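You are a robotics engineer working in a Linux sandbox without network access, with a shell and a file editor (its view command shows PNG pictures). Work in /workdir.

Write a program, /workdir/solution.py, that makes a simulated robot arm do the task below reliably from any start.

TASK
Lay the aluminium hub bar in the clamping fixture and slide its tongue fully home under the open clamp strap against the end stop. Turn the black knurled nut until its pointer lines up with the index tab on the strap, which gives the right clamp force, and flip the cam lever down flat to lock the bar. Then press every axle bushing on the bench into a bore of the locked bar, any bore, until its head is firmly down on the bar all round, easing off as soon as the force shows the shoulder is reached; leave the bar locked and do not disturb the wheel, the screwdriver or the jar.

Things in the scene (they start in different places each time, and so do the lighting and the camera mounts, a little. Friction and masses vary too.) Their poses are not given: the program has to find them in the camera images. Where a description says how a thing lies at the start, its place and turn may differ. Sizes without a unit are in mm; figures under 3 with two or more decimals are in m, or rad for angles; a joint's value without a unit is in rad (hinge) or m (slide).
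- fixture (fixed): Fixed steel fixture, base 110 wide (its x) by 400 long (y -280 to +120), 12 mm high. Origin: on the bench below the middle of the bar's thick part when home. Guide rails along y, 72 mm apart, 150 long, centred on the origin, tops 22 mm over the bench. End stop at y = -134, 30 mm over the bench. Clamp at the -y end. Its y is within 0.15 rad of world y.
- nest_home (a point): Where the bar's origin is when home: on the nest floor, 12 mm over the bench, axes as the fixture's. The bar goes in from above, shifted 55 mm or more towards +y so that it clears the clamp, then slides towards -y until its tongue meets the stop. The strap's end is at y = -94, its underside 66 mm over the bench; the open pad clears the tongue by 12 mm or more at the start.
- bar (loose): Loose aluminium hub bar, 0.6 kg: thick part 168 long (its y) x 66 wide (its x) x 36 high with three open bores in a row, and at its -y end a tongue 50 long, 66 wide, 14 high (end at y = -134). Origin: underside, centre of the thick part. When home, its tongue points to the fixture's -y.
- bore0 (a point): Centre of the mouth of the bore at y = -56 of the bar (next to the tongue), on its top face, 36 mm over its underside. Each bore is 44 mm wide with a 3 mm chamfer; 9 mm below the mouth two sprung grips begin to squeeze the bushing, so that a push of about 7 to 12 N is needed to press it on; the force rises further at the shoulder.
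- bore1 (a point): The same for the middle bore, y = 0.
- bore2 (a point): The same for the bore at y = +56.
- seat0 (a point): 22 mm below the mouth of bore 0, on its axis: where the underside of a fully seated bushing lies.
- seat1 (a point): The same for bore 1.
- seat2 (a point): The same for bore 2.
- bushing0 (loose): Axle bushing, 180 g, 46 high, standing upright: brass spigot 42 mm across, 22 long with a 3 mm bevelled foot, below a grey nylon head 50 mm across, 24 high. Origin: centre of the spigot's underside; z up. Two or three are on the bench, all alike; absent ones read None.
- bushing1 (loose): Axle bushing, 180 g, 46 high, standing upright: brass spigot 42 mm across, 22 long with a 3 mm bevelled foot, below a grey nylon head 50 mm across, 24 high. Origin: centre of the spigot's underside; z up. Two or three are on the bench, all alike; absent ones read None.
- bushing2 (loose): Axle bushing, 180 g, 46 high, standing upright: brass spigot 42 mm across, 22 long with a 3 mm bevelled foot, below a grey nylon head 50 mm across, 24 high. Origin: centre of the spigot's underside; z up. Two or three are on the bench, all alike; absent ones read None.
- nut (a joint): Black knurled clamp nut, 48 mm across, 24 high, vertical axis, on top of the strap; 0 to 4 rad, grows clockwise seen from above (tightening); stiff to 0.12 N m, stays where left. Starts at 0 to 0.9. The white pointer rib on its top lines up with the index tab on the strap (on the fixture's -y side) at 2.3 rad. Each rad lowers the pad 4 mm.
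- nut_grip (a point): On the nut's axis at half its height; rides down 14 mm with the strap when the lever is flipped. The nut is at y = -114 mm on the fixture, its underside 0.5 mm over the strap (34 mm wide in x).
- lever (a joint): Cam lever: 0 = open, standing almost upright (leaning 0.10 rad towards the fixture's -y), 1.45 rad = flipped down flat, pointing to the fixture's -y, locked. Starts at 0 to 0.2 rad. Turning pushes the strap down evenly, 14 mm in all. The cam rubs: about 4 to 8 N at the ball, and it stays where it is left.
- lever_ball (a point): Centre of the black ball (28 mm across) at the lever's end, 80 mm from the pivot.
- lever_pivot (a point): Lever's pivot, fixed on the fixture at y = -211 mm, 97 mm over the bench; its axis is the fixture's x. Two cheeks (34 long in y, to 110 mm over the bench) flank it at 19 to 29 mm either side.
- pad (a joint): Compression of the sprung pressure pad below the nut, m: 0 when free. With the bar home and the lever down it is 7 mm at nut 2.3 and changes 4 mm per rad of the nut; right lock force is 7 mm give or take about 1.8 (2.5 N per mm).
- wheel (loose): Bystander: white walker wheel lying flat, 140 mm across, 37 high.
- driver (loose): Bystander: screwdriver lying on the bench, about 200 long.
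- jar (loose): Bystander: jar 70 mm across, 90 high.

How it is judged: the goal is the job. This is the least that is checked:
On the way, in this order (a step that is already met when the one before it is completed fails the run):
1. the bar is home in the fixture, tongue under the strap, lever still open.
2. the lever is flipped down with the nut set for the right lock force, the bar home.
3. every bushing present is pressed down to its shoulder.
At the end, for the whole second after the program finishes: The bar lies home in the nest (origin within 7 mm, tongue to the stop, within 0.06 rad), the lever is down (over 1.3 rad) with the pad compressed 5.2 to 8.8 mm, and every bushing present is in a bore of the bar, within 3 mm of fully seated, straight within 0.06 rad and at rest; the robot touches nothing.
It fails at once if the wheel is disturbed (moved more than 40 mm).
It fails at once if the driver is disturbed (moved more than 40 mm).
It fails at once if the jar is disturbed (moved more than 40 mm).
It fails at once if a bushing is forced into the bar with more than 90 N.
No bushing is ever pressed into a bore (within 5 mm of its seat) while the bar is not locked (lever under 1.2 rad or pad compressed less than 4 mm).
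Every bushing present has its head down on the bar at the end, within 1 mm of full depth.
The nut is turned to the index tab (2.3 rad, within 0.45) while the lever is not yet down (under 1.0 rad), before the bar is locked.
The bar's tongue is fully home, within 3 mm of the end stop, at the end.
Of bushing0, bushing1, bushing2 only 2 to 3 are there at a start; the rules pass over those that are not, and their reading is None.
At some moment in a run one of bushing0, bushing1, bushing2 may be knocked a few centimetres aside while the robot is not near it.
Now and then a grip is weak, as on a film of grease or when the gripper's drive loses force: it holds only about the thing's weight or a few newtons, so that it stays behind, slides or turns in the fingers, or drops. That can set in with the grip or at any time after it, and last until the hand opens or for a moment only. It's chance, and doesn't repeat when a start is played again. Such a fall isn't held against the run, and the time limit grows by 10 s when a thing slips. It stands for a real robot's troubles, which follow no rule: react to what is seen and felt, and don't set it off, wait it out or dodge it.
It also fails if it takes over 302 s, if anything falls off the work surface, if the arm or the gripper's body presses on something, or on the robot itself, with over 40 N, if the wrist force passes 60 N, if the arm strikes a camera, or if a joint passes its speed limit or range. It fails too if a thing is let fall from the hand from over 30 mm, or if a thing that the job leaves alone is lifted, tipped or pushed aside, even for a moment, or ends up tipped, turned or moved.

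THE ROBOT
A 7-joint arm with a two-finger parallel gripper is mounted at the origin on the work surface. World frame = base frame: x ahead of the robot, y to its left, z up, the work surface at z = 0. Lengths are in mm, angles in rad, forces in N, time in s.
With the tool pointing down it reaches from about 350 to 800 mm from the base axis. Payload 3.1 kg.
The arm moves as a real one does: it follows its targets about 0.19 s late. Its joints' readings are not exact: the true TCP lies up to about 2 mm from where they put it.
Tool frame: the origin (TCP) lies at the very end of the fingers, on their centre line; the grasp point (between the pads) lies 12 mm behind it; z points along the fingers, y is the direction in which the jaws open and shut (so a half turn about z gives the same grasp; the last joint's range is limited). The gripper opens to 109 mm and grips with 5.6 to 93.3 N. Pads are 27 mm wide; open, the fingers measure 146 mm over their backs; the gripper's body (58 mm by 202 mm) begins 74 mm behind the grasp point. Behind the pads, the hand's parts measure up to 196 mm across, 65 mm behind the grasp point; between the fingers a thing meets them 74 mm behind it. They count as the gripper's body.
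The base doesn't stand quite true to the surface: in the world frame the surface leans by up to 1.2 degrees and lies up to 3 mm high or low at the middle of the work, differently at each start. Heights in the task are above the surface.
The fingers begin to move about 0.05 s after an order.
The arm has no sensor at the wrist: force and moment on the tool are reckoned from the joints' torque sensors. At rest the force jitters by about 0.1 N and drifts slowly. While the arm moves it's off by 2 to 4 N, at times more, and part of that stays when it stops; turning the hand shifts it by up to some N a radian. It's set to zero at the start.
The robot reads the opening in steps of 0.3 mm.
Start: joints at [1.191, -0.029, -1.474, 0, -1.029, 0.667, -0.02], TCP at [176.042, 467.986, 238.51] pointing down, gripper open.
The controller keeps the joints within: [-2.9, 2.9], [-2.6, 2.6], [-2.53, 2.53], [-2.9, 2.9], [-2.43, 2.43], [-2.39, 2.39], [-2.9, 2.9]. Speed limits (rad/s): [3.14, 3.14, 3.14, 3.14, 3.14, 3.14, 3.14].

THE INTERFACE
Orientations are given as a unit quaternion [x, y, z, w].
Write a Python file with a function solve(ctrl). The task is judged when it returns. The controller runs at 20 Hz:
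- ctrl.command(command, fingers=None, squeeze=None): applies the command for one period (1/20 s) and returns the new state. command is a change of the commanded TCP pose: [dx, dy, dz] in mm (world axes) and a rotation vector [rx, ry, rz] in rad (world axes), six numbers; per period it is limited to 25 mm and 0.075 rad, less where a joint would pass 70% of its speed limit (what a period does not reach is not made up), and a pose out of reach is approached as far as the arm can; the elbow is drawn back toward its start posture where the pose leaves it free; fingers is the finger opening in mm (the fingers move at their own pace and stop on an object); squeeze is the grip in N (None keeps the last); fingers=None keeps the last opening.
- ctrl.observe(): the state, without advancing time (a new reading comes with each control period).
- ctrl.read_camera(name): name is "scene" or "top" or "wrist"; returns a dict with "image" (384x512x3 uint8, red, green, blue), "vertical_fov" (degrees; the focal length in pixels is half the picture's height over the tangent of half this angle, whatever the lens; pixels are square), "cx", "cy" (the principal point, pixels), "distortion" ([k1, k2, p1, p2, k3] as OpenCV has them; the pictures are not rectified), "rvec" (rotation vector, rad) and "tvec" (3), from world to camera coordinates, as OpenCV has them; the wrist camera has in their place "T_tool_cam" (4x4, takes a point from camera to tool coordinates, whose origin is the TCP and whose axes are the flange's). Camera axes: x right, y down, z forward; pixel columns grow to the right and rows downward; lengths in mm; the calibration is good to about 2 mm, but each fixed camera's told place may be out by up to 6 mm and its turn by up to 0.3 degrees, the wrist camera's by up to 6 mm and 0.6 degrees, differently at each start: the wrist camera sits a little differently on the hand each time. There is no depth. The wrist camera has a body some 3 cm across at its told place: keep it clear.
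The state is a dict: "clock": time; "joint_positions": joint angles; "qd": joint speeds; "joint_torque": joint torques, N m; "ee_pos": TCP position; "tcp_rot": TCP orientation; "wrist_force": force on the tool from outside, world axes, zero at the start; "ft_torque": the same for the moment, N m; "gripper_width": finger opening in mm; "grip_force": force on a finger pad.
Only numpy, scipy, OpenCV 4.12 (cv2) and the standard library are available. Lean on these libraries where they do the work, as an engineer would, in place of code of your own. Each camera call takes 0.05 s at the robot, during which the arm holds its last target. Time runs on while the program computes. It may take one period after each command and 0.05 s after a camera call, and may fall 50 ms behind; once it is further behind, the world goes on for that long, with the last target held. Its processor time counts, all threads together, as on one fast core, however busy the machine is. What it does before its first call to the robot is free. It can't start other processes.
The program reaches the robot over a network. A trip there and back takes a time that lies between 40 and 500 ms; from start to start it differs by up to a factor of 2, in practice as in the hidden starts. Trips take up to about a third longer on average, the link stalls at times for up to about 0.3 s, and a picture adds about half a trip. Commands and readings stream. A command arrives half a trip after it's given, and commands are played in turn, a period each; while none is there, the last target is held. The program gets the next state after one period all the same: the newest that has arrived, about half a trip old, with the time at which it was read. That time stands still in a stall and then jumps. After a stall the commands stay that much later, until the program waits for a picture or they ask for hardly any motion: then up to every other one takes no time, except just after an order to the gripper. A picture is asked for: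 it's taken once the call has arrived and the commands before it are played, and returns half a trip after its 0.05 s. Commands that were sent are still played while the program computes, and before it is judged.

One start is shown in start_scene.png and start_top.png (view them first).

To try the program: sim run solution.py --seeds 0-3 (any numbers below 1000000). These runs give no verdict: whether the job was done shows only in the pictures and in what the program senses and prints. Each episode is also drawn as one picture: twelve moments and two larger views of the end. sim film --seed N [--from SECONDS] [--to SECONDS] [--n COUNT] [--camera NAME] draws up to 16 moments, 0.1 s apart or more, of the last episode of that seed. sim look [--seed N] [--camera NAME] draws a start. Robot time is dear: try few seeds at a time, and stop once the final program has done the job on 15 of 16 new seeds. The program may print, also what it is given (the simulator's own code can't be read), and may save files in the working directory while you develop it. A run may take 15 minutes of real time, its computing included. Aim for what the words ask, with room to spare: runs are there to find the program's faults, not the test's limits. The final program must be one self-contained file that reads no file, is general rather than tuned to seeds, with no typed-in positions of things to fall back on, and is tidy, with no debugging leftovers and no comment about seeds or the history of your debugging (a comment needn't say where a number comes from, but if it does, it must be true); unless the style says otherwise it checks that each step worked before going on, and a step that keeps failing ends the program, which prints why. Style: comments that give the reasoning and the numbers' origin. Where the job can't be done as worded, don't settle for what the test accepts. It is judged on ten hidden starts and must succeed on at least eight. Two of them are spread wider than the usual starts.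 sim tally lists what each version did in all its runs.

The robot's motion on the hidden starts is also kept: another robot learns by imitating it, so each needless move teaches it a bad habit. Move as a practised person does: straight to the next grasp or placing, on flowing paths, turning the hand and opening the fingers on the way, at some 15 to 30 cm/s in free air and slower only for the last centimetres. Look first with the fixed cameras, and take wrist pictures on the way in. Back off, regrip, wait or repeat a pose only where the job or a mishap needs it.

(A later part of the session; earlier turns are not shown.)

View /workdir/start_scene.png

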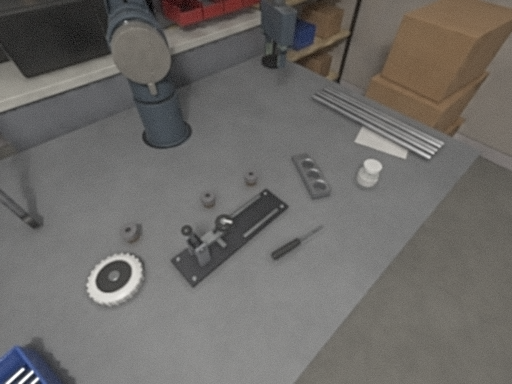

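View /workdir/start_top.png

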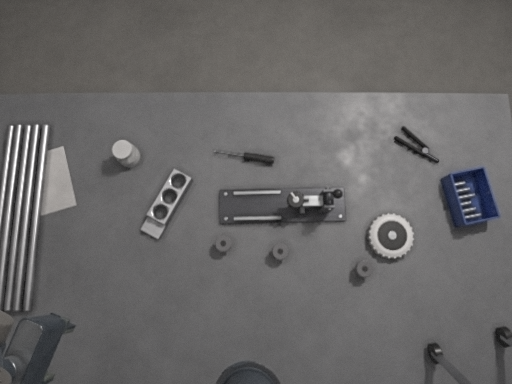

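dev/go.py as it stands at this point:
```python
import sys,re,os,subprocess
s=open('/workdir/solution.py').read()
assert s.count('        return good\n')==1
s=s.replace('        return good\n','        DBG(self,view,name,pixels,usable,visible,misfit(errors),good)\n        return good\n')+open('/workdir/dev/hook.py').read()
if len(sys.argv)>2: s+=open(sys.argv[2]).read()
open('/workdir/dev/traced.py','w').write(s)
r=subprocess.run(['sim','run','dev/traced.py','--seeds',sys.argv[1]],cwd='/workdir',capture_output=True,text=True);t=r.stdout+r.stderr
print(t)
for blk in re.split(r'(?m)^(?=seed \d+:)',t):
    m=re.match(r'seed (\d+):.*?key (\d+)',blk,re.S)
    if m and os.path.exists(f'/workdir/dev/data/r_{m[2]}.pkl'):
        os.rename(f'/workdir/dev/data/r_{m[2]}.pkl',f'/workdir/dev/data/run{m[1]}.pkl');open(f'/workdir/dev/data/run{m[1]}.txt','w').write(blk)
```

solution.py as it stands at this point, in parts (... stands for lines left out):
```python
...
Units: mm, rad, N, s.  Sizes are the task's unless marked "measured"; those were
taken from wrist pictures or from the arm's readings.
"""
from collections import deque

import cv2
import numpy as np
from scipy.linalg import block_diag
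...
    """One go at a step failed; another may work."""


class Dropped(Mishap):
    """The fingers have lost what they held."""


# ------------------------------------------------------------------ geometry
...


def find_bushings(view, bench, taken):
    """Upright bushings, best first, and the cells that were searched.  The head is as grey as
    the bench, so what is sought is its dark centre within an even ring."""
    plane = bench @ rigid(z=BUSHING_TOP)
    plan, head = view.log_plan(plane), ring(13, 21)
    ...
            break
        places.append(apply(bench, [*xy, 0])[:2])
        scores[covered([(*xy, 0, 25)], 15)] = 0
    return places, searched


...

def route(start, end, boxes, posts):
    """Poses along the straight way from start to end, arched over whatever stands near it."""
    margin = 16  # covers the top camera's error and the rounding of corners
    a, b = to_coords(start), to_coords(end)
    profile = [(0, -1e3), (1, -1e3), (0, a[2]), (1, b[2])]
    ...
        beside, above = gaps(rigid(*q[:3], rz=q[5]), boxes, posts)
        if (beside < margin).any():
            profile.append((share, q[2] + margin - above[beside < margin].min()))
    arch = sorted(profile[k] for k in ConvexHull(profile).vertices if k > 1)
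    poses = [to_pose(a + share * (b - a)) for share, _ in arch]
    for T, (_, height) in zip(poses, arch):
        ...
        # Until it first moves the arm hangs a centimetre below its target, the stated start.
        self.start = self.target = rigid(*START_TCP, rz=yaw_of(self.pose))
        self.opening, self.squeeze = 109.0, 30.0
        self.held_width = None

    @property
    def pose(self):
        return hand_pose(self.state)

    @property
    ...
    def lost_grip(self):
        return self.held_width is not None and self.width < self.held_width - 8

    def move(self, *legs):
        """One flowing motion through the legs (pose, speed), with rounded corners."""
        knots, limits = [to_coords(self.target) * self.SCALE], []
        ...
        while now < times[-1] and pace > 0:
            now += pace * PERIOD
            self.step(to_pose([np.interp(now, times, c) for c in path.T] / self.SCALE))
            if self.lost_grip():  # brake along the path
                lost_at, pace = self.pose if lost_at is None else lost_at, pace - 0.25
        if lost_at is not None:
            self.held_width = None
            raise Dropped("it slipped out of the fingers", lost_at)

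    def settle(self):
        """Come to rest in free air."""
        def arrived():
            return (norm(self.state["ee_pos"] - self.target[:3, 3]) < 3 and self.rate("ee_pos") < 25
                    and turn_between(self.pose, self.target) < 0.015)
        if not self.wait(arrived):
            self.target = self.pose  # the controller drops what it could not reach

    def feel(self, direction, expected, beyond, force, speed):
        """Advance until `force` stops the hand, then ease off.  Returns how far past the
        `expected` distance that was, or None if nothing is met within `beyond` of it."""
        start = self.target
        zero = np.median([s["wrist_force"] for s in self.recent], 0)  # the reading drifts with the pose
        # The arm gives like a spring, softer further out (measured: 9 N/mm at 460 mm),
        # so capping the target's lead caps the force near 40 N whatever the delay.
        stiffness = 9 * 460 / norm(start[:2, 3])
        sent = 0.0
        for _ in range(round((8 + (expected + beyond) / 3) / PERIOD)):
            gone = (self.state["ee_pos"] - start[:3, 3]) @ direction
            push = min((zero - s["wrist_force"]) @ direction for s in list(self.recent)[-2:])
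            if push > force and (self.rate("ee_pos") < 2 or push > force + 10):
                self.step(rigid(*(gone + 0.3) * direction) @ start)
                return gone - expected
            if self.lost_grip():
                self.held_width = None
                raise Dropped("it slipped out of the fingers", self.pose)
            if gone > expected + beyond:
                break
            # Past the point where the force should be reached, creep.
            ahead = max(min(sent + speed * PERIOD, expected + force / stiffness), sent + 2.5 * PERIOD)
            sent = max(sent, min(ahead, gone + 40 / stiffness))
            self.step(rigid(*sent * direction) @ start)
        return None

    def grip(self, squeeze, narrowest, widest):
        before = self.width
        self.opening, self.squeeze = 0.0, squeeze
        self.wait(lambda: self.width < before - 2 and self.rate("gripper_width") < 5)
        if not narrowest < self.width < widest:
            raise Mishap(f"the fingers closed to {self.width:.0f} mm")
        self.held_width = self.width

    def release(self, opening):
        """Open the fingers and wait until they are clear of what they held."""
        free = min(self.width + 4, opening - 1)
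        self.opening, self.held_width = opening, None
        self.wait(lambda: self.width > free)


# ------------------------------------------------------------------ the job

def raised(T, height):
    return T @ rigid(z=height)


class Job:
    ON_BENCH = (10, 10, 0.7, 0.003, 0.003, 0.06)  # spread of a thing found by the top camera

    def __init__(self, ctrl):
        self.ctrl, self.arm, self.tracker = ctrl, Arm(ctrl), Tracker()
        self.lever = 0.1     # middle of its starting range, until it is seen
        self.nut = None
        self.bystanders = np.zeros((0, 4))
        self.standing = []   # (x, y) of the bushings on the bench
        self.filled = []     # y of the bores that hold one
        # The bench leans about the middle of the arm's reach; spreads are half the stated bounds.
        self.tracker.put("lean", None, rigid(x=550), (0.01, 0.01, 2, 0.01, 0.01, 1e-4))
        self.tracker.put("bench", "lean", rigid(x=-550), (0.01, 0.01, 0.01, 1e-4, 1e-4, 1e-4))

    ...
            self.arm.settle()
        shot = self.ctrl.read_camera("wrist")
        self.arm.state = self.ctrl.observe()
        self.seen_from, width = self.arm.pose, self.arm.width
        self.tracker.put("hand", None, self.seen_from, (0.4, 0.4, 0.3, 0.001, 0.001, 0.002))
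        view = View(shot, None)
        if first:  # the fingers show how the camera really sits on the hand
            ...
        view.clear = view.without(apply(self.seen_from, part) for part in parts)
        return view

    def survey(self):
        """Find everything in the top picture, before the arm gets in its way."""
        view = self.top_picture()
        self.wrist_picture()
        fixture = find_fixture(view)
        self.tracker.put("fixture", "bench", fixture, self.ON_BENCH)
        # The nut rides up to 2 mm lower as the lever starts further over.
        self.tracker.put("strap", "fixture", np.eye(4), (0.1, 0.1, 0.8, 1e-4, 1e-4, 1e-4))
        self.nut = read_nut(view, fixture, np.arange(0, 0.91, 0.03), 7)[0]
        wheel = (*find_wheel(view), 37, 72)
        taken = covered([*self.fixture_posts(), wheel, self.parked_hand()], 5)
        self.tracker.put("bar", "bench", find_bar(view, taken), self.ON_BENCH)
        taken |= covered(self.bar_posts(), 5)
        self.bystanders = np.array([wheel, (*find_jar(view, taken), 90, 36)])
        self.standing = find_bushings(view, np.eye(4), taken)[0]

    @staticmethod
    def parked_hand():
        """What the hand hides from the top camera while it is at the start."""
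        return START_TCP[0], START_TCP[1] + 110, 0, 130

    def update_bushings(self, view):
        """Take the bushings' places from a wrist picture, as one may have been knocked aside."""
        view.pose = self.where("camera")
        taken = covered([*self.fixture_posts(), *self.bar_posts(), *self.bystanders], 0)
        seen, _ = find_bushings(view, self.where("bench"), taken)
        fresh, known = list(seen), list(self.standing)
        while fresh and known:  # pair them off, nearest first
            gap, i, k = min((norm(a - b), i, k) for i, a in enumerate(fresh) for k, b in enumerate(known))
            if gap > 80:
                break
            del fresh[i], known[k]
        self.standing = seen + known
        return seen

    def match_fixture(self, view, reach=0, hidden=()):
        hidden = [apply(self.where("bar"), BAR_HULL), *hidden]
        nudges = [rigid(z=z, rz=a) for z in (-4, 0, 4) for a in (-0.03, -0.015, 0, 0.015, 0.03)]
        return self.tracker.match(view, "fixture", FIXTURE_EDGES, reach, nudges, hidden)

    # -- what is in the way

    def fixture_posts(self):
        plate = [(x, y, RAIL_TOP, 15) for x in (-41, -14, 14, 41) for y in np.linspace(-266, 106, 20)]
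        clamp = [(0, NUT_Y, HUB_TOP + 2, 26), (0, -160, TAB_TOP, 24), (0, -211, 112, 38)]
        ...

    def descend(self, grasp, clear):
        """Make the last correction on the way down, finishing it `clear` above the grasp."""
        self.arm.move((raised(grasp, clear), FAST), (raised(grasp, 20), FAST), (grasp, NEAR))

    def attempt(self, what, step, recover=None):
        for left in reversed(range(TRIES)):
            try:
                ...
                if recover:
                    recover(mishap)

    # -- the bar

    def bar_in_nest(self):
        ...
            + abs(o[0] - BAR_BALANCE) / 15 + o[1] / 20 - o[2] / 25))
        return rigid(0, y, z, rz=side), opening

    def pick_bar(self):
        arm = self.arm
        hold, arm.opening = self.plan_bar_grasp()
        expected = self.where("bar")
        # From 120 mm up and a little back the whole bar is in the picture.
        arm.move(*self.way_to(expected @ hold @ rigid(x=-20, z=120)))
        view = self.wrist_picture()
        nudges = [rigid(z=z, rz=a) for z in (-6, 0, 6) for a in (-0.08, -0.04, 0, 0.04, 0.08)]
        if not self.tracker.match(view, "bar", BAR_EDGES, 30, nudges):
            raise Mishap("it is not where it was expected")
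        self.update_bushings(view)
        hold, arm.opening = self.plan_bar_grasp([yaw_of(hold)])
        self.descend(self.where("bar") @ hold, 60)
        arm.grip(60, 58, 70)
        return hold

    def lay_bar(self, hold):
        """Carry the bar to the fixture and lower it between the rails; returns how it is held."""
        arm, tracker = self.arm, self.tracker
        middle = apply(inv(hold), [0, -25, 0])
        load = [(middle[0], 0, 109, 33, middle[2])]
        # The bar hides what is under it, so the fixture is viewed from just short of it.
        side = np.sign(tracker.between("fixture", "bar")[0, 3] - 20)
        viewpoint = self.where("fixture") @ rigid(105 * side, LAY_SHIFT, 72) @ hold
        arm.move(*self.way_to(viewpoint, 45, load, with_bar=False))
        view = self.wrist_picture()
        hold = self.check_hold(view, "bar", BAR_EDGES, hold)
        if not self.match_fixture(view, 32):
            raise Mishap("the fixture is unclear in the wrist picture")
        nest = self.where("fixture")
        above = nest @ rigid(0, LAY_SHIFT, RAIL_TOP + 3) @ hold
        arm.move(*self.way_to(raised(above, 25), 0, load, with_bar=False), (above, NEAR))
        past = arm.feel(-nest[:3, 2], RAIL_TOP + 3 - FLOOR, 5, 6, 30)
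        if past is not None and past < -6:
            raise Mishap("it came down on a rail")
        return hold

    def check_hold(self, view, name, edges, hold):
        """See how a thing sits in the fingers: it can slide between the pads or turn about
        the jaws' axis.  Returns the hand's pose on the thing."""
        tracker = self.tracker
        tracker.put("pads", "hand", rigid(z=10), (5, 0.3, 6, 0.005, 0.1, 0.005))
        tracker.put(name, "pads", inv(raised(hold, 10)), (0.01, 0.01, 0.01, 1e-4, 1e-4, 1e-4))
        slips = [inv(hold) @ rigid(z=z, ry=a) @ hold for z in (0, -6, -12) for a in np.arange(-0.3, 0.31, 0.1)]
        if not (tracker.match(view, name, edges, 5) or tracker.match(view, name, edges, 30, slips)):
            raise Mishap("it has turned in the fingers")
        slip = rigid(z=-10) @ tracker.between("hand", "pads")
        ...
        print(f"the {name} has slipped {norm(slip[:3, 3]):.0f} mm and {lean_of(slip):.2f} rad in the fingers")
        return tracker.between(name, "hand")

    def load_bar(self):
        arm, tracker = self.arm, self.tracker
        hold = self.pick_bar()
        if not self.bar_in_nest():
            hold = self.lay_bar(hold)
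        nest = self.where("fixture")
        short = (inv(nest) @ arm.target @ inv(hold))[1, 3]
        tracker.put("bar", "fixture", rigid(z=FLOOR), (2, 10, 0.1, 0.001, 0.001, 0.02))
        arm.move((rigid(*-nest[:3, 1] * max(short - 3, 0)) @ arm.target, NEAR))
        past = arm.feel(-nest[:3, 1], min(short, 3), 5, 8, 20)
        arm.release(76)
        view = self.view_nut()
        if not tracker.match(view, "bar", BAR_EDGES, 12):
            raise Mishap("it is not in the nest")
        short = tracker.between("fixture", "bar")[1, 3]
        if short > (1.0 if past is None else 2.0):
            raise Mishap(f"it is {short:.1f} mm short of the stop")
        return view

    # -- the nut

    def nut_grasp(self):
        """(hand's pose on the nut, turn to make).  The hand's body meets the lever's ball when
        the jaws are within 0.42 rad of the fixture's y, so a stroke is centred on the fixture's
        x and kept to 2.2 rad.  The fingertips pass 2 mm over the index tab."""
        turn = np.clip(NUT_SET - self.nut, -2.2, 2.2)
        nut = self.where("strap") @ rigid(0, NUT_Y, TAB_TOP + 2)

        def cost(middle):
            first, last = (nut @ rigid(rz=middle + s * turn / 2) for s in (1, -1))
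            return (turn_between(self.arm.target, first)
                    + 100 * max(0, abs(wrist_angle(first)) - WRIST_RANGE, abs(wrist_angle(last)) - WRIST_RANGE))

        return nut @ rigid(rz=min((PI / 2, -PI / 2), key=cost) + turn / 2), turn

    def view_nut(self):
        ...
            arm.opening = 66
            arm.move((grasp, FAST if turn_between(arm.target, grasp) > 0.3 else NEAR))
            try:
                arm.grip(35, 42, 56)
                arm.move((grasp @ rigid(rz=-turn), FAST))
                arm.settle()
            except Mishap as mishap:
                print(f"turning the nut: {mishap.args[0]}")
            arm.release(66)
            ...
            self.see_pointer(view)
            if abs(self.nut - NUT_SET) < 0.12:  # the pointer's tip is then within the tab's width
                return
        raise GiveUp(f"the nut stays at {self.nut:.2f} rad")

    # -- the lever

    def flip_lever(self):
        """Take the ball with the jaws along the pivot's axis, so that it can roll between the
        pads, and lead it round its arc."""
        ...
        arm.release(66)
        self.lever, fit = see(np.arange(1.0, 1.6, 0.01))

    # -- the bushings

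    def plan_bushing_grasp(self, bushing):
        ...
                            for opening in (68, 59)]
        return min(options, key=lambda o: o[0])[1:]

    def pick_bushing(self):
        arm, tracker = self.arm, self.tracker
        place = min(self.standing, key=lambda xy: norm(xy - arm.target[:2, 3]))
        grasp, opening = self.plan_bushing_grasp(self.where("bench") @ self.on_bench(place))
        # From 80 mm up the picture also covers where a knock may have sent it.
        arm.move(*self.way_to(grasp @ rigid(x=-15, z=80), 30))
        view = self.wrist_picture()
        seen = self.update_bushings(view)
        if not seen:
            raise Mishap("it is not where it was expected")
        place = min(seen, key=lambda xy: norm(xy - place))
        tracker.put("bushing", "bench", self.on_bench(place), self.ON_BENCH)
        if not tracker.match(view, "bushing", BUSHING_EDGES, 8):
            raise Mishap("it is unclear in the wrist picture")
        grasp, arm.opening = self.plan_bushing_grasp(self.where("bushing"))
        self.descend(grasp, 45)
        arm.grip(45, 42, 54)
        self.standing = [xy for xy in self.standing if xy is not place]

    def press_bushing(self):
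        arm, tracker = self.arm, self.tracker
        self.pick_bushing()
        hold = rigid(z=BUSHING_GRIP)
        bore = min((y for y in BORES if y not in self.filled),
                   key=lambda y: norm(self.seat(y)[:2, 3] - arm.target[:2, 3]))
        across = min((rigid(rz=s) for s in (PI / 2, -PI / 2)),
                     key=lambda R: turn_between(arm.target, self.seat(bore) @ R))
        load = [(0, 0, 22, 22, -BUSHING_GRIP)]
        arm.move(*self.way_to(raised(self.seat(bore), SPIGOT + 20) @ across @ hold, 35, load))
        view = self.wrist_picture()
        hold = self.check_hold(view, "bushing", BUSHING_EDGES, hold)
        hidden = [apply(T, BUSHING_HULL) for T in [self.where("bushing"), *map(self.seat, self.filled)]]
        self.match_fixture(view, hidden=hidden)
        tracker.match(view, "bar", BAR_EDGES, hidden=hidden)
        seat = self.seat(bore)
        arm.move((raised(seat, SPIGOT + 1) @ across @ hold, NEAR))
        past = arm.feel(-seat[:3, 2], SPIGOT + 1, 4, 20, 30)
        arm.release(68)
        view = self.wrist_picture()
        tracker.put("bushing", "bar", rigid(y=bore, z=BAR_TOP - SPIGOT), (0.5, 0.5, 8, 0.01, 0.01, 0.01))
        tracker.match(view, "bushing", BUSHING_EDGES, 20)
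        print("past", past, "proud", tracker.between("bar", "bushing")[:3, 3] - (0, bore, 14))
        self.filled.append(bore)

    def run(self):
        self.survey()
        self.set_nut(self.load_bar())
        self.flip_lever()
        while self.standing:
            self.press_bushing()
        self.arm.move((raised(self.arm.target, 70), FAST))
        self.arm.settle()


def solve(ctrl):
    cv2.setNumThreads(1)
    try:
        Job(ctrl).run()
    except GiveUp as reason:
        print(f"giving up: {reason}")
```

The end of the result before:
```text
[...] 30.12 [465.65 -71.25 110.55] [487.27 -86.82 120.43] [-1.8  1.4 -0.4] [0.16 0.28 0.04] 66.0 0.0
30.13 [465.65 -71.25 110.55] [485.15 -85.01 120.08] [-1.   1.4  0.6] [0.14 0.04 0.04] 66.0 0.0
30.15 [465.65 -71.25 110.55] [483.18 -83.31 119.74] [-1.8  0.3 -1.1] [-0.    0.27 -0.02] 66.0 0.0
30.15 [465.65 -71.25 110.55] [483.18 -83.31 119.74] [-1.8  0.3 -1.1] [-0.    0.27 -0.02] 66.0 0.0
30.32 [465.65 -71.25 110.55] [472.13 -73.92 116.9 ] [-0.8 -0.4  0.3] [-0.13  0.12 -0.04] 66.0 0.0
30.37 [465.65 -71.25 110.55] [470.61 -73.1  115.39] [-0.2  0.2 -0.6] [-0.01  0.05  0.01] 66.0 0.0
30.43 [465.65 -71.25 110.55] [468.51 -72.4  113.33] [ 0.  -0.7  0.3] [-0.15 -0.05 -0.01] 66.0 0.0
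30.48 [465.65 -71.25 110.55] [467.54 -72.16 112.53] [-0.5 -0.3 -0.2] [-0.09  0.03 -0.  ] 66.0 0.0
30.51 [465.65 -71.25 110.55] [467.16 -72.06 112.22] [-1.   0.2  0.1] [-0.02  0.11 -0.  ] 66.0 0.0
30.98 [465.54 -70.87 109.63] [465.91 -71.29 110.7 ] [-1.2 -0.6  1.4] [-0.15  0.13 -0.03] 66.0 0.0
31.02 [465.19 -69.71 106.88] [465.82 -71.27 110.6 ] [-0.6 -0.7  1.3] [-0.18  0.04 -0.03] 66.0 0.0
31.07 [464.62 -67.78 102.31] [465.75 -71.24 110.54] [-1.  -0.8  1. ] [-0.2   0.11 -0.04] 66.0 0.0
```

```bash
cd /workdir; cat > dev/ed.py <<'E'
s=open('/workdir/solution.py').read()
def R(a,b):
    global s
    assert s.count(a)==1,(s.count(a),a)
    s=s.replace(a,b)
def B(a,z,b):
    global s
    assert s.count(a)==1,(s.count(a),a)
    i=s.index(a);j=s.index(z,i+1)
    s=s[:i]+b+s[j:]
def W(): open('/workdir/solution.py','w').write(s)
E
cd dev; python3 - <<'E'
from ed import *
B('    margin = 16  #','    arch = sorted','''    room = 16  # covers the top camera's error and the rounding of corners
    a, b = to_coords(start), to_coords(end)
    # A post that the goal itself lies close beside need not be climbed over.
    at_goal = gaps(rigid(*b[:3], rz=b[5]), boxes, posts)[0]
    berth = np.where(at_goal > 6, np.minimum(room, 0.6 * at_goal), room)
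    profile = [(0, -1e3), (1, -1e3), (0, a[2]), (1, b[2])]
    for share in np.linspace(0, 1, 31):
        q = a + share * (b - a)
        beside, above = gaps(rigid(*q[:3], rz=q[5]), boxes, posts)
        if (beside < berth).any():
            profile.append((share, q[2] + room - above[beside < berth].min()))
''')
R('''        self.held_width = None

    @property
    def pose''','''        self.held_width = None
        self.force_zero = np.zeros(3)

    @property
    def pose''')
B('    def settle(self):','# ------------------------------------------------------------------ the job','''    def settle(self):
        """Come to rest."""
        def arrived():
            return (norm(self.state["ee_pos"] - self.target[:3, 3]) < 4 and self.rate("ee_pos") < 15
                    and turn_between(self.pose, self.target) < 0.015)
        if not self.wait(arrived):
            self.target = self.pose  # the controller drops what it could not reach

    def catch_up(self):
        """The fingers obey in 0.05 s, the arm in 0.19 s and then some for its last millimetre."""
        for _ in range(6):
            self.step()

    def feel(self, direction, expected, beyond, force):
        """Advance until `force` stops the hand, then ease off.  Returns how far past the
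        `expected` distance that was, or None if nothing is met within `beyond` of it."""
        start, sent, past = self.target, 0.0, None
        # The arm gives like a spring (measured: 9 N/mm at 460 mm from the base, 4.7 at 710),
        # so capping the target's lead caps the force at 38 N whatever the delay.
        stiffness = 9 * (460 / norm(start[:2, 3])) ** 1.5
        for _ in range(round((6 + (expected + beyond) / 3) / PERIOD)):
            gone = (self.state["ee_pos"] - start[:3, 3]) @ direction
            push = min((self.force_zero - s["wrist_force"]) @ direction for s in list(self.recent)[-2:])
            if push > force and (self.rate("ee_pos") < 2 or push > force + 10):
                past = gone - expected
                break
            if gone > expected + beyond or self.lost_grip():
                break
            # 15 mm/s up to where the force should be reached, a creep from there on.
            ahead = max(min(sent + 15 * PERIOD, expected + force / stiffness + 0.5), sent + 3 * PERIOD)
            sent = max(sent, min(ahead, gone + 38 / stiffness))
            self.step(rigid(*sent * direction) @ start)
        self.move((rigid(*gone * direction) @ start, NEAR))
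        if self.lost_grip():
            self.held_width = None
            raise Dropped("it slipped out of the fingers", self.pose)
        return past

    def grip(self, squeeze, size):
        self.catch_up()
        self.opening, self.squeeze = 0.0, squeeze
        self.wait(lambda: self.width < size - 5 or self.state["grip_force"] > squeeze / 2
                  or (self.width < size + 3 and self.rate("gripper_width") < 5))
        if abs(self.width - size) > 5:
            raise Mishap(f"the fingers closed to {self.width:.0f} mm, not {size}")
        self.held_width = self.width

    def release(self, opening):
        """Open the fingers and wait until they are clear of what they held."""
        self.catch_up()
        self.opening, self.held_width = opening, None
        self.wait(lambda: self.width > opening - 6)


''')
R('''        self.seen_from, width = self.arm.pose, self.arm.width
''','''        self.arm.force_zero = self.arm.state["wrist_force"]  # it drifts, and here the hand is still and free
        self.seen_from, width = self.arm.pose, self.arm.width
''')
R('''        self.filled = []     # y of the bores that hold one
''','''        self.filled = []     # y of the bores that hold one
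        self.picked_at = None  # the hand's pose at the last pick
''')
B('    def survey(self):','    def update_bushings','''    def survey(self):
        """Find everything in the top picture, before the arm gets in its way."""
        view = self.top_picture()
        self.wrist_picture()
        fixture = find_fixture(view)
        self.tracker.put("fixture", "bench", fixture, self.ON_BENCH)
        # The strap and the nut ride up to 2 mm lower as the lever starts further over.
        self.tracker.put("strap", "fixture", np.eye(4), (0.1, 0.1, 0.8, 1e-4, 1e-4, 1e-4))
        self.nut = read_nut(view, fixture, np.arange(0, 0.91, 0.03), 7)[0]
        wheel = (*find_wheel(view), 37, 72)
        taken = covered([*self.fixture_posts(), wheel, self.PARKED_HAND], 5)
        self.tracker.put("bar", "bench", find_bar(view, taken), self.ON_BENCH)
        taken |= covered(self.bar_posts(), 5)
        self.bystanders = np.array([wheel, (*find_jar(view, taken), 90, 36)])
        self.standing = find_bushings(view, np.eye(4), taken)
        self.count = max(2, len(self.standing))

    def step_aside(self):
        """Clear the top camera's view to look for something lost."""
        self.arm.move(*self.way_to(self.arm.start, 60))
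        self.arm.settle()
        return self.top_picture()

''')
R('''  # spread of a thing found by the top camera
''','''  # spread of a thing found by the top camera
    FALLEN = (15, 15, 8, 0.08, 0.08, 0.1)         # of one that may have landed on something
    IN_NEST = (2, 15, 0.1, 0.001, 0.001, 0.02)    # of the bar between the rails
    PARKED_HAND = (START_TCP[0], START_TCP[1] + 110, 0, 130)  # what it hides from the top camera
''')
R('''        self.standing = []   #''','''        self.count = 0       # of bushings
        self.standing = []   #''')
R('return places, searched','return places')
R('''best first, and the cells that were searched.  The head is as grey as
    the bench, so what is sought''','''best first.  The head is as grey as the bench,
    so what is sought''')
R('seen, _ = find','seen = find')
R('''        self.standing = seen + known
''','''        self.standing = (seen + known)[:len(BORES) - len(self.filled)]
''')
R('self.arm.move((raised(grasp, clear), FAST), (raised','self.arm.move(*self.way_to(raised(grasp, clear)), (raised')
B('    def attempt(','    # -- the bar','''    @staticmethod
    def attempt(what, step, recover):
        for tried in range(1, TRIES + 1):
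            try:
                return step()
            except Mishap as mishap:
                if tried == TRIES:
                    raise GiveUp(f"{what} failed {TRIES} times; last: {mishap.args[0]}") from None
                print(f"{what}: {mishap.args[0]}")
                recover(mishap)

    def free_hand(self, opening, reach):
        """Open the hand after a mishap.  What it still holds, reaching at most `reach` from the
        fingers, is first set down where it came from, firmly enough to turn it flat."""
        arm = self.arm
        if arm.held_width is not None:
            height = 0.4 * reach + 15
            load = [(0, 0, reach, 33, -height - 10)]
            with suppress(Dropped):
                arm.move(*self.way_to(raised(self.picked_at, height), 30, load, with_bar=self.bar_in_nest()))
                arm.feel(-self.picked_at[:3, 2], height, 5, 20)
        arm.release(opening)

    def stayed_behind(self, dropped):
        return norm(dropped.args[1][:2, 3] - self.picked_at[:2, 3]) < 20

''')
R('from collections import deque\n','from collections import deque\nfrom contextlib import suppress\n')
B('    def pick_bar(self):','    def check_hold','''    def pick_bar(self):
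        arm, first_look = self.arm, self.picked_at is None
        hold, arm.opening = self.plan_bar_grasp()
        expected = self.where("bar")
        # From 120 mm up and a little back the whole bar is in the picture.
        arm.move(*self.way_to(expected @ hold @ rigid(x=-20, z=120), 0 if first_look else 25))
        view = self.wrist_picture()
        turns = np.arange(-0.08, 0.09, 0.04) if first_look else np.arange(-0.2, 0.21, 0.05)
        nudges = [rigid(z=z, rz=a) for z in (-6, 0, 6) for a in turns]
        if not self.tracker.match(view, "bar", BAR_EDGES, 30 if first_look else 55, nudges):
            raise Lost("it is not where it was expected")
        if first_look:  # the top camera errs alike for the bar and its neighbours
            self.bystanders[:, :2] += (self.where("bar") - expected)[:2, 3]
        self.update_bushings(view)
        hold, arm.opening = self.plan_bar_grasp([yaw_of(hold)])
        self.picked_at = self.where("bar") @ hold
        self.descend(self.picked_at, 60)
        arm.grip(60, 66)
        return hold

    def lay_bar(self, hold):
        """Carry the bar to the fixture and lower it between the rails; returns how it is held."""
        arm, tracker = self.arm, self.tracker
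        middle = apply(inv(hold), [0, -25, 0])
        load = [(middle[0], 0, 109, 33, middle[2])]
        # The bar hides what is under it, so the fixture is viewed from just short of it.
        side = np.copysign(1, tracker.between("fixture", "bar")[0, 3] - 20)
        viewpoint = self.where("fixture") @ rigid(115 * side, LAY_SHIFT, 75) @ hold
        arm.move(*self.way_to(viewpoint, 58, load, with_bar=False))
        view = self.wrist_picture()
        hold = self.check_hold(view, "bar", BAR_EDGES, hold)
        if not self.match_fixture(view, 32):
            raise Mishap("the fixture is unclear in the wrist picture")
        nest = self.where("fixture")
        above = nest @ rigid(0, LAY_SHIFT, RAIL_TOP + 3) @ hold
        arm.move(*self.way_to(raised(above, 25), 0, load, with_bar=False), (above, NEAR))
        past = arm.feel(-nest[:3, 2], RAIL_TOP + 1 - FLOOR, 5, 8)  # the load sags 2 mm (measured)
        if past is not None and past < -6:
            raise Mishap("it came down on a rail")
        if past is None:
            arm.release(76)
            raise Dropped("the fingers slid down it", arm.pose)
        return hold

''')
R('''class Dropped(Mishap):
    """The fingers have lost what they held."""
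''','''class Lost(Mishap):
    """A thing is not where it was thought to be."""


class Dropped(Lost):
    """The fingers have lost what they held; the second argument is the hand's pose then."""
''')
R('''        tracker = self.tracker
        tracker.put("pads"''','''        tracker = self.tracker
        self.arm.check_grip()
        tracker.put("pads"''')
R('''        if self.lost_grip():
            self.held_width = None
            raise Dropped("it slipped out of the fingers", self.pose)
''','''        self.check_grip()
''')
R('''        if lost_at is not None:
            self.held_width = None
            raise Dropped("it slipped out of the fingers", lost_at)
''','''        self.check_grip(lost_at)
''')
R('''    def move(self, *legs):''','''    def check_grip(self, lost_at=None):
        if self.lost_grip():
            self.held_width = None
            raise Dropped("it slipped out of the fingers", self.pose if lost_at is None else lost_at)

    def move(self, *legs):''')
B('    def load_bar(self):','    # -- the nut','''    def load_bar(self):
        """Bring the bar home; returns the picture, taken over the nut, that confirms it."""
        arm, tracker = self.arm, self.tracker
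        hold = self.pick_bar()
        if not self.bar_in_nest():
            hold = self.lay_bar(hold)
        nest = self.where("fixture")
        _, short, height = (inv(nest) @ arm.target @ inv(hold))[:3, 3]
        last = np.clip(short, 0, 2)
        arm.move((nest @ rigid(0, last, height) @ hold, NEAR))
        past = arm.feel(-nest[:3, 1], last, 4, 10)  # sliding takes about 3 N (measured)
        arm.release(76)
        if past is None:
            raise Dropped("the fingers slid along it", arm.pose)
        tracker.put("bar", "fixture", rigid(z=FLOOR), self.IN_NEST)
        view = self.view_nut()
        if not tracker.match(view, "bar", BAR_EDGES, 40) or tracker.between("fixture", "bar")[1, 3] > 2:
            raise Mishap("it is short of the stop")
        return view

    def recover_bar(self, mishap):
        tracker, was_held = self.tracker, self.arm.held_width is not None
        self.free_hand(76, 125)
        dropped = isinstance(mishap, Dropped)
        over = apply(inv(self.where("fixture")), mishap.args[1][:3, 3]) if dropped else None
        if dropped and abs(over[0]) < 6 and over[1] < 100:
            tracker.put("bar", "fixture", rigid(y=LAY_SHIFT / 2, z=FLOOR), self.FALLEN)
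        elif was_held or (dropped and self.stayed_behind(mishap)):
            tracker.put("bar", "bench", self.bar_was, self.FALLEN)
        elif isinstance(mishap, Lost):
            found = find_bar(self.step_aside(), covered([*self.bystanders, self.PARKED_HAND], 0))
            tracker.put("bar", "bench", raised(found, 5), self.FALLEN)

''')
R('''        self.picked_at = self.where("bar") @ hold
''','''        self.picked_at, self.bar_was = self.where("bar") @ hold, self.tracker.between("bench", "bar")
''')
R('''at the last pick
''','''at the last pick
        self.bar_was = None    # the bar's pose on the bench then
''')
R('''                arm.grip(35, 42, 56)
                arm.move((grasp @ rigid(rz=-turn), FAST))
                arm.settle()
''','''                arm.grip(35, 48)
                arm.move((grasp @ rigid(rz=-turn), FAST))
''')
R('''                return
        raise GiveUp(f"the nut''','''                return
            print(f"turning the nut: it is at {self.nut:.2f} rad")
        raise GiveUp(f"the nut''')
B('    def flip_lever(self):','    # -- the bushings','''    def see_lever(self):
        view = self.wrist_picture()
        self.match_fixture(view)
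        view.pose = self.where("camera")
        angle, fit = read_lever(view, self.where("fixture"), np.arange(-0.06, 1.55, 0.015))
        if fit < 0.55:
            raise Mishap("its ball is unclear in the wrist picture")
        self.lever = angle

    def flip_lever(self):
        """Take the ball with the jaws along the pivot's axis, so that it can turn between the
        pads, and lead it round its arc to the stop."""
        arm = self.arm
        side = np.copysign(PI / 2, wrist_angle(arm.target))

        def at(angle):
            return self.where("fixture") @ rigid(*ball_at(angle) - (0, 0, 12), rz=side)

        arm.opening = 72
        at_nut = apply(inv(self.where("fixture")), arm.target[:3, 3])[1] > NUT_Y - 30
        arm.move(*self.way_to(at(self.lever - 0.1), 36 if at_nut else 0))
        self.see_lever()
        arm.opening = 45
        arm.move((at(self.lever), NEAR))
        arm.grip(25, 28)
        arm.move(*((at(a), 120) for a in np.linspace(self.lever, LEVER_DOWN - 0.025, 20)))
        arm.feel(-self.where("fixture")[:3, 2], 2, 4, 14)  # the cam rubs with up to 8 N
        arm.release(60)
        self.see_lever()
        if self.lever < LEVER_DOWN - 0.06:
            raise Mishap(f"it is only at {self.lever:.2f} rad")

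    def recover_lever(self, mishap):
        self.arm.release(72)
        if isinstance(mishap, Dropped):  # the ball is about a pad's width behind where that was felt
            _, y, z = apply(inv(self.where("fixture")), mishap.args[1][:3, 3])
            self.lever = max(self.lever, np.arctan2(-211 - y, z + 12 - 97) - 0.4)

''')
B('    def pick_bushing(self):','def solve','''    def pick_bushing(self):
        arm, tracker = self.arm, self.tracker
        if not self.standing:
            raise Lost("no other is seen standing on the bench")
        place = min(self.standing, key=lambda xy: norm(xy - arm.target[:2, 3]))
        grasp, _ = self.plan_bushing_grasp(self.where("bench") @ self.on_bench(place))
        # From 80 mm up the picture also covers where a knock may have sent it.
        arm.opening = 68
        arm.move(*self.way_to(grasp @ rigid(x=-15, z=80), 30))
        view = self.wrist_picture()
        seen = self.update_bushings(view)
        if not seen:
            raise Lost("it is not where it was expected")
        place = min(seen, key=lambda xy: norm(xy - place))
        tracker.put("bushing", "bench", self.on_bench(place), self.ON_BENCH)
        if not tracker.match(view, "bushing", BUSHING_EDGES, 8):
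            raise Lost("it is unclear in the wrist picture")
        self.picked_at, arm.opening = self.plan_bushing_grasp(self.where("bushing"))
        self.descend(self.picked_at, 45)
        arm.grip(50, 50)
        self.standing = [xy for xy in self.standing if xy is not place]

    def across(self, bore):
        """The hand's turn at a bore: jaws across the row, whichever way round is nearer."""
        return min((rigid(rz=s) for s in (PI / 2, -PI / 2)),
                   key=lambda turn: turn_between(self.arm.target, self.seat(bore) @ turn))

    def fetch_bushing(self):
        """Bring a bushing to the mouth of the nearest free bore; returns that bore."""
        arm = self.arm
        self.pick_bushing()
        bore = min((y for y in BORES if y not in self.filled),
                   key=lambda y: norm(self.seat(y)[:2, 3] - arm.target[:2, 3]))
        hold, across = rigid(z=BUSHING_GRIP), self.across(bore)
        load = [(0, 0, 22, 22, -BUSHING_GRIP)]
        try:
            arm.move(*self.way_to(raised(self.seat(bore), SPIGOT + 18) @ across @ hold, 35, load))
            view = self.wrist_picture()
            hold = self.check_hold(view, "bushing", BUSHING_EDGES, hold)
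            hidden = [apply(T, BUSHING_HULL) for T in [self.where("bushing"), *map(self.seat, self.filled)]]
            self.match_fixture(view, hidden=hidden)
            self.tracker.match(view, "bar", BAR_EDGES, hidden=hidden)
            arm.move((raised(self.seat(bore), SPIGOT) @ across @ hold, NEAR))
        except Dropped as dropped:
            if norm(dropped.args[1][:2, 3] - self.seat(bore)[:2, 3]) > 12:
                raise
            print("a bushing slipped out of the fingers over its bore")
        return bore

    def press_bushing(self):
        """Press until the shoulder is felt, let go, and see that the head is down."""
        arm, tracker = self.arm, self.tracker
        bore, proud = self.fetch_bushing(), SPIGOT
        for tried in range(TRIES):
            past = None
            if arm.held_width is not None:
                # The grips take up to 12 N and the reading is good to 4, so 20 N is the shoulder.
                with suppress(Dropped):
                    past = arm.feel(-self.seat(bore)[:3, 2], proud, 3, 20 + 3 * tried)
            arm.release(68)
            view = self.wrist_picture()
            tracker.put("bushing", "bar", rigid(y=bore, z=BAR_TOP - SPIGOT), (0.5, 0.5, 10, 0.003, 0.003, 0.01))
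            if not tracker.match(view, "bushing", BUSHING_EDGES, 12, [rigid(z=z) for z in (0, 7, 14, 21)]):
                raise Lost("it is not in the bore")
            proud = tracker.between("bar", "bushing")[2, 3] - (BAR_TOP - SPIGOT)
            if past is not None and proud < 1.5:  # the picture tells the height to about 1 mm
                self.filled.append(bore)
                return
            print(f"pressing a bushing: it stands {proud:.1f} mm proud; gripping it anew")
            if tried < TRIES - 1:
                arm.move((raised(self.seat(bore), proud + BUSHING_GRIP) @ self.across(bore), NEAR))
                arm.grip(60, 50)
        raise GiveUp(f"a bushing stays {proud:.1f} mm short of its seat")

    def recover_bushing(self, mishap):
        was_held = self.arm.held_width is not None
        self.free_hand(59, 35)
        if was_held or (isinstance(mishap, Dropped) and self.stayed_behind(mishap)):
            self.standing.append(self.picked_at[:2, 3])
        elif isinstance(mishap, Lost):
            taken = covered([*self.fixture_posts(), *self.bystanders, self.PARKED_HAND], 0)
            self.standing = find_bushings(self.step_aside(), self.where("bench"), taken)

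    def run(self):
        self.survey()
        self.set_nut(self.attempt("loading the bar", self.load_bar, self.recover_bar))
        self.attempt("flipping the lever", self.flip_lever, self.recover_lever)
        while len(self.filled) < self.count or (self.standing and len(self.filled) < len(BORES)):
            self.attempt("fitting a bushing", self.press_bushing, self.recover_bushing)
        self.arm.move((raised(self.arm.target, 70), FAST))
        self.arm.settle()
        print(f"done: the bar is locked and {len(self.filled)} bushings are seated")


''')
W()
E
cd ..; cat >> dev/hook.py <<'E'
E
time python3 dev/go.py 25-27
```

```text
seed 25: ran (49.23 s, 1.04 s of it while the program computed)
  peaks (forces smoothed over 0.04 s; joint_speed as a share of its limit): {'wrist_N': 31.92, 'joint_speed': 0.45}
  printed:
      0.6 #1 match hand ok 14/16/16 [0. 0. 0.] [0. 0. 0.]
      0.7 read_nut [0.06 0.45]
      3.8 #2 match bar ok 44/49/49 [4.13 3.95 0.01] [ -0.21   0.26 -18.77]
      5.5 grip (65.7, 60.0)
      8.1 #3 match bar ok 21/25/26 [ 0. -0. -0.] [-0.  0.  0.]
      8.1 check_hold [-0.51 -0.1  -0.61  0.09 12.04  0.02]
      8.2 #3 match fixture ok 20/24/24 [ 3.25 -2.58 -0.15] [-1.01  0.54 21.72]
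      11.2 feel (-0.39, 'dur 1.9', 'dF', array([-3.94, -0.59, 19.93]))
      13.1 feel (-1.59, 'dur 1.1', 'dF', array([ 3.11, 12.46, -1.78]))
      16.5 #4 match fixture ok 34/37/40 [ 3.43 -2.9  -0.35] [-2.55  0.18 18.56]
      16.6 #4 match bar ok 15/23/23 [0.21 1.22 0.  ] [ 0.   -0.03  8.18]
      16.6 #4 match strap ok 14/14/14 [ 0.02  0.02 -0.29] [-0.  0.  0.]
      16.6 read_nut [-0.08  1.07]
      17.9 grip (47.3, 35.0)
      20.8 #5 match fixture ok 23/28/30 [ 3.11 -2.34 -0.25] [-2.15  0.72 19.39]
      20.8 #5 match bar ok 8/13/15 [0.24 0.86 0.02] [-0.02 -0.02  8.69]
      20.9 #5 match strap ok 14/14/14 [ 0.03  0.02 -0.  ] [-0.  0.  0.]
      20.9 read_nut [2.33 0.92]
      23.2 #6 match fixture ok 19/20/20 [ 3.08 -2.25 -0.13] [-1.6   1.11 20.27]
      23.2 read_lever [0.04 0.9 ]
      24.0 grip (26.9, 25.0)
      26.7 feel (1.35, 'dur 1.6', 'dF', array([-0.86,  0.71,  8.09]))
      27.7 #7 match fixture BAD 3/3/3 [ 3.08 -2.25 -0.13] [-1.6   1.11 20.27]
      27.7 read_lever [1.41 0.93]
      30.4 #8 match bushing ok 19/20/20 [1.06 0.8  0.03] [ 0.13 -0.11  0.01]
      31.9 grip (49.2, 50.0)
      34.9 #9 match bushing ok 13/14/14 [0. 0. 0.] [-0.  0. -0.]
      34.9 check_hold [ 0.62  0.02  1.34  0.02 25.36 -0.  ]
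      34.9 #9 match fixture BAD 6/6/6 [ 3.08 -2.26 -0.15] [-1.55  1.08 20.23]
      34.9 #9 match bar BAD 6/11/11 [0.18 0.85 0.02] [-0.01 -0.02  8.82]
      38.1 feel (-0.6, 'dur 2.9', 'dF', array([-8.01,  2.05, 31.17]))
      39.2 #10 match bushing ok 15/16/16 [ 0.5  -0.27  2.45] [ 0.69  0.81 -0.  ]
    pressing a bushing: it stands 2.5 mm proud; gripping it anew
      40.0 grip (49.2, 60.2)
      41.0 feel (-2.24, 'dur 1.0', 'dF', array([-7.99,  1.94, 29.11]))
      42.0 #11 match bushing ok 15/16/16 [ 0.14 -0.28  2.14] [ 0.69  0.24 -0.  ]
    pressing a bushing: it stands 2.1 mm proud; gripping it anew
      42.8 grip (49.2, 60.0)
      43.8 feel (-2.16, 'dur 1.1', 'dF', array([-6.36,  1.26, 30.44]))
      44.9 #12 match bushing ok 15/16/16 [ 0.32 -0.22  2.37] [ 0.54  0.51 -0.  ]
    pressing a bushing: it stands 2.4 mm proud; gripping it anew
      45.6 grip (48.9, 60.0)
      46.8 feel (-2.28, 'dur 1.1', 'dF', array([-8.38,  1.95, 30.84]))
      47.7 #13 match bushing ok 15/16/16 [ 0.27 -0.24  2.48] [0.58 0.45 0.  ]
    pressing a bushing: it stands 2.5 mm proud; gripping it anew
    giving up: a bushing stays 2.5 mm short of its seat
      mount [ 3.04 -0.53 -0.06 -1.93  7.27  3.91] lean [ 0.26 -3.33 15.35]
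    key 33971
seed 26: ran (62.18 s, 1.46 s of it while the program computed)
  peaks (forces smoothed over 0.04 s; joint_speed as a share of its limit): {'wrist_N': 30.64, 'joint_speed': 0.44}
  printed:
      0.5 #1 match hand ok 16/16/16 [0. 0. 0.] [0. 0. 0.]
      0.7 read_nut [0.81 0.57]
      3.9 #2 match bar ok 47/52/52 [ 4.21  2.21 -0.16] [ 0.28  0.16 -3.49]
      5.6 grip (65.7, 60.0)
      8.2 #3 match bar ok 24/27/27 [ 0.  0. -0.] [0. 0. 0.]
      8.2 check_hold [ 0.39 -0.   -1.08  0.17 -1.86  1.23]
      8.4 #3 match fixture ok 19/24/24 [ 4.59 -0.68 -0.01] [-0.7  -0.05 -7.7 ]
      11.9 feel (1.97, 'dur 2.5', 'dF', array([-1.8 , -2.69, 12.44]))
      14.2 feel (0.56, 'dur 1.5', 'dF', array([-0.11,  8.87, -6.01]))
      17.0 #4 match fixture ok 17/19/19 [ 5.48 -0.51 -0.02] [-0.02  0.36 -2.04]
      17.1 #4 match bar ok 34/45/45 [-1.67 -0.07  0.01] [ 0.05 -0.08  2.79]
      17.1 #4 match strap ok 14/14/14 [ 0.01  0.01 -0.17] [-0.  0.  0.]
      17.1 read_nut [0.74 1.22]
      18.3 grip (47.1, 35.1)
      20.9 #5 match fixture ok 16/16/16 [ 6.01 -0.49 -0.04] [ 0.34  0.09 -1.64]
      20.9 #5 match bar ok 30/41/42 [-1.73 -0.27  0.02] [-0.01  0.01  1.72]
      21.0 #5 match strap ok 13/14/14 [ 0.02  0.01 -1.42] [0. 0. 0.]
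      21.0 read_nut [2.3  1.15]
      23.1 #6 match fixture ok 20/23/23 [ 6.1  -0.33  0.03] [ 0.76  0.38 -0.11]
      23.1 read_lever [0.15 0.94]
      24.1 grip (26.9, 25.0)
      26.8 feel (1.42, 'dur 1.7', 'dF', array([-1.21,  1.24,  7.48]))
      27.9 #7 match fixture ok 17/18/18 [ 6.17 -0.28  0.06] [1.   0.19 1.59]
      27.9 read_lever [1.42 0.9 ]
      30.4 #8 match bushing ok 17/19/20 [ 0.71 -2.1   0.07] [-0.01  0.05  0.  ]
      31.9 grip (49.2, 50.0)
      34.8 #9 match bushing ok 13/14/14 [-0. -0. -0.] [ 0. -0. -0.]
      34.8 check_hold [-0.68 -0.02 -1.32  0.3   6.96 -0.  ]
      34.8 #9 match fixture ok 11/12/12 [ 6.09 -0.31 -0.09] [0.93 0.07 1.87]
      34.8 #9 match bar ok 21/27/27 [-1.83 -0.17  0.05] [-0.17 -0.01 -0.49]
      38.5 feel (-0.51, 'dur 3.3', 'dF', array([-5.57,  2.37, 28.3 ]))
      39.5 #10 match bushing ok 14/16/16 [-0.17  0.27  0.8 ] [-0.65 -0.29 -0.  ]
    fitting a bushing: it is not where it was expected
    fitting a bushing: it is not where it was expected
    fitting a bushing: it is not where it was expected
    giving up: fitting a bushing failed 4 times; last: it is not where it was expected
      mount [ 0.2  -1.91 -0.02  4.19  6.8  -5.43] lean [-1.9  -4.69  4.03]
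    key 118596
seed 27: ran (69.07 s, 1.26 s of it while the program computed)
  peaks (forces smoothed over 0.04 s; joint_speed as a share of its limit): {'wrist_N': 33.31, 'joint_speed': 0.46}
  printed:
      0.5 #1 match hand ok 16/16/16 [0. 0. 0.] [0. 0. 0.]
      0.6 read_nut [0.18 0.55]
      3.4 #2 match bar ok 44/49/49 [-2.65 -7.31  0.1 ] [  0.51   0.02 -14.27]
      5.1 grip (65.7, 60.0)
      7.5 #3 match bar ok 19/24/24 [ 0. -0.  0.] [ 0. -0. -0.]
      7.5 check_hold [ -0.65  -0.     0.25  -0.32 -18.18  -0.5 ]
      7.7 #3 match fixture ok 16/20/20 [-7.43  1.9   0.29] [ 0.16 -0.31  6.25]
      10.5 feel (0.89, 'dur 1.9', 'dF', array([-2.43, -2.38, 11.98]))
      12.5 feel (-1.47, 'dur 1.2', 'dF', array([-0.65, 10.92, -3.32]))
      15.4 #4 match fixture ok 29/31/31 [-8.11  2.29  0.3 ] [0.39 0.15 4.39]
      15.4 #4 match bar ok 38/46/46 [0.56 0.12 0.01] [ 0.06 -0.03  2.22]
      15.4 #4 match strap ok 14/14/14 [ 0.   -0.02  0.15] [ 0. -0.  0.]
      15.4 read_nut [0.34 0.77]
      16.8 grip (47.3, 35.0)
      19.6 #5 match fixture ok 14/17/17 [-7.71  2.23  0.25] [ 1.06 -0.57  5.29]
      19.6 #5 match bar ok 31/45/45 [0.53 0.37 0.03] [0.06 0.11 1.36]
      19.7 #5 match strap ok 13/14/14 [-0.02 -0.01  0.04] [ 0. -0. -0.]
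      19.7 read_nut [2.29 1.13]
      21.9 #6 match fixture ok 21/22/22 [-7.68  2.54  0.33] [ 1.25 -0.69  5.59]
      21.9 read_lever [0.03 0.98]
      22.7 grip (26.9, 25.0)
      25.3 feel (1.87, 'dur 1.4', 'dF', array([-0.48,  0.69,  6.42]))
      26.4 #7 match fixture ok 17/18/18 [-7.72  2.78  0.31] [ 1.35 -0.74  6.54]
      26.4 read_lever [1.42 0.86]
      29.0 #8 match bushing ok 17/20/20 [-2.19 -2.   -0.03] [ 0.02 -0.05 -0.01]
      30.6 grip (49.2, 50.2)
      33.5 #9 match bushing ok 10/11/11 [-0.  0. -0.] [-0.  0.  0.]
      33.5 check_hold [-0.79  0.07 -1.78 -0.12 32.92  0.  ]
      33.5 #9 match fixture ok 10/12/12 [-7.78  2.79  0.31] [ 1.16 -0.65  6.69]
      33.6 #9 match bar ok 22/28/28 [0.53 0.15 0.04] [0.07 0.11 1.6 ]
      36.4 feel (-1.36, 'dur 2.5', 'dF', array([-6.92,  0.88, 32.55]))
      37.5 #10 match bushing ok 11/12/12 [0.12 0.03 1.71] [-0.1   0.21 -0.  ]
    pressing a bushing: it stands 1.7 mm proud; gripping it anew
      38.3 grip (48.9, 60.0)
      39.2 feel (-1.93, 'dur 0.9', 'dF', array([-8.89, -1.82, 31.81]))
      40.2 #11 match bushing ok 12/13/13 [0.09 0.   1.43] [-0.04  0.15 -0.  ]
    fitting a bushing: it is not where it was expected
      49.1 #14 match bushing ok 18/20/20 [-1.49 -2.33  0.04] [-0.01 -0.06 -0.01]
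      50.6 grip (49.2, 50.0)
      53.1 #15 match bushing ok 10/11/11 [-0.  0. -0.] [-0.  0. -0.]
      53.1 check_hold [-0.66  0.09 -1.07 -0.15 36.29  0.  ]
      53.1 #15 match fixture ok 20/22/22 [-7.71  2.7   0.28] [ 1.07 -0.68  6.38]
      53.1 #15 match bar ok 17/21/21 [0.51 0.22 0.05] [0.07 0.13 2.09]
      55.9 feel (-1.17, 'dur 2.5', 'dF', array([-7.9 , -1.61, 30.83]))
      56.9 #16 match bushing ok 12/12/12 [-0.17  0.11  2.05] [-0.26 -0.29  0.  ]
    pressing a bushing: it stands 2.0 mm proud; gripping it anew
      57.8 grip (49.2, 60.0)
      58.8 feel (-1.95, 'dur 1.0', 'dF', array([-9.42, -3.41, 29.97]))
      59.8 #17 match bushing ok 12/13/13 [-0.25  0.17  1.98] [-0.34 -0.44 -0.  ]
    pressing a bushing: it stands 2.0 mm proud; gripping it anew
      60.7 grip (49.2, 60.0)
      61.9 feel (-1.87, 'dur 1.1', 'dF', array([-8.79, -2.5 , 29.98]))
      62.9 #18 match bushing ok 11/12/12 [-0.12  0.14  2.02] [-0.29 -0.2  -0.  ]
    pressing a bushing: it stands 2.0 mm proud; gripping it anew
      63.6 grip (49.2, 60.2)
      66.6 feel (-1.51, 'dur 3.0', 'dF', array([-9.16, -2.29, 31.37]))
      67.6 #19 match bushing ok 11/12/12 [-0.02  0.03  1.59] [-0.1  -0.01 -0.  ]
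    pressing a bushing: it stands 1.6 mm proud; gripping it anew
    giving up: a bushing stays 1.6 mm short of its seat
      mount [-2.88  2.46 -1.64 -4.54 -4.04 -0.97] lean [  0.82  11.91 -10.63]
    key 123978
seed 25 drawn, picture: /workdir/pics/film_39_25.png
seed 26 drawn, picture: /workdir/pics/film_39_26.png
seed 27 drawn, picture: /workdir/pics/film_39_27.png
3 run


real	1m14.907s
user	0m0.070s
sys	0m0.008s
```

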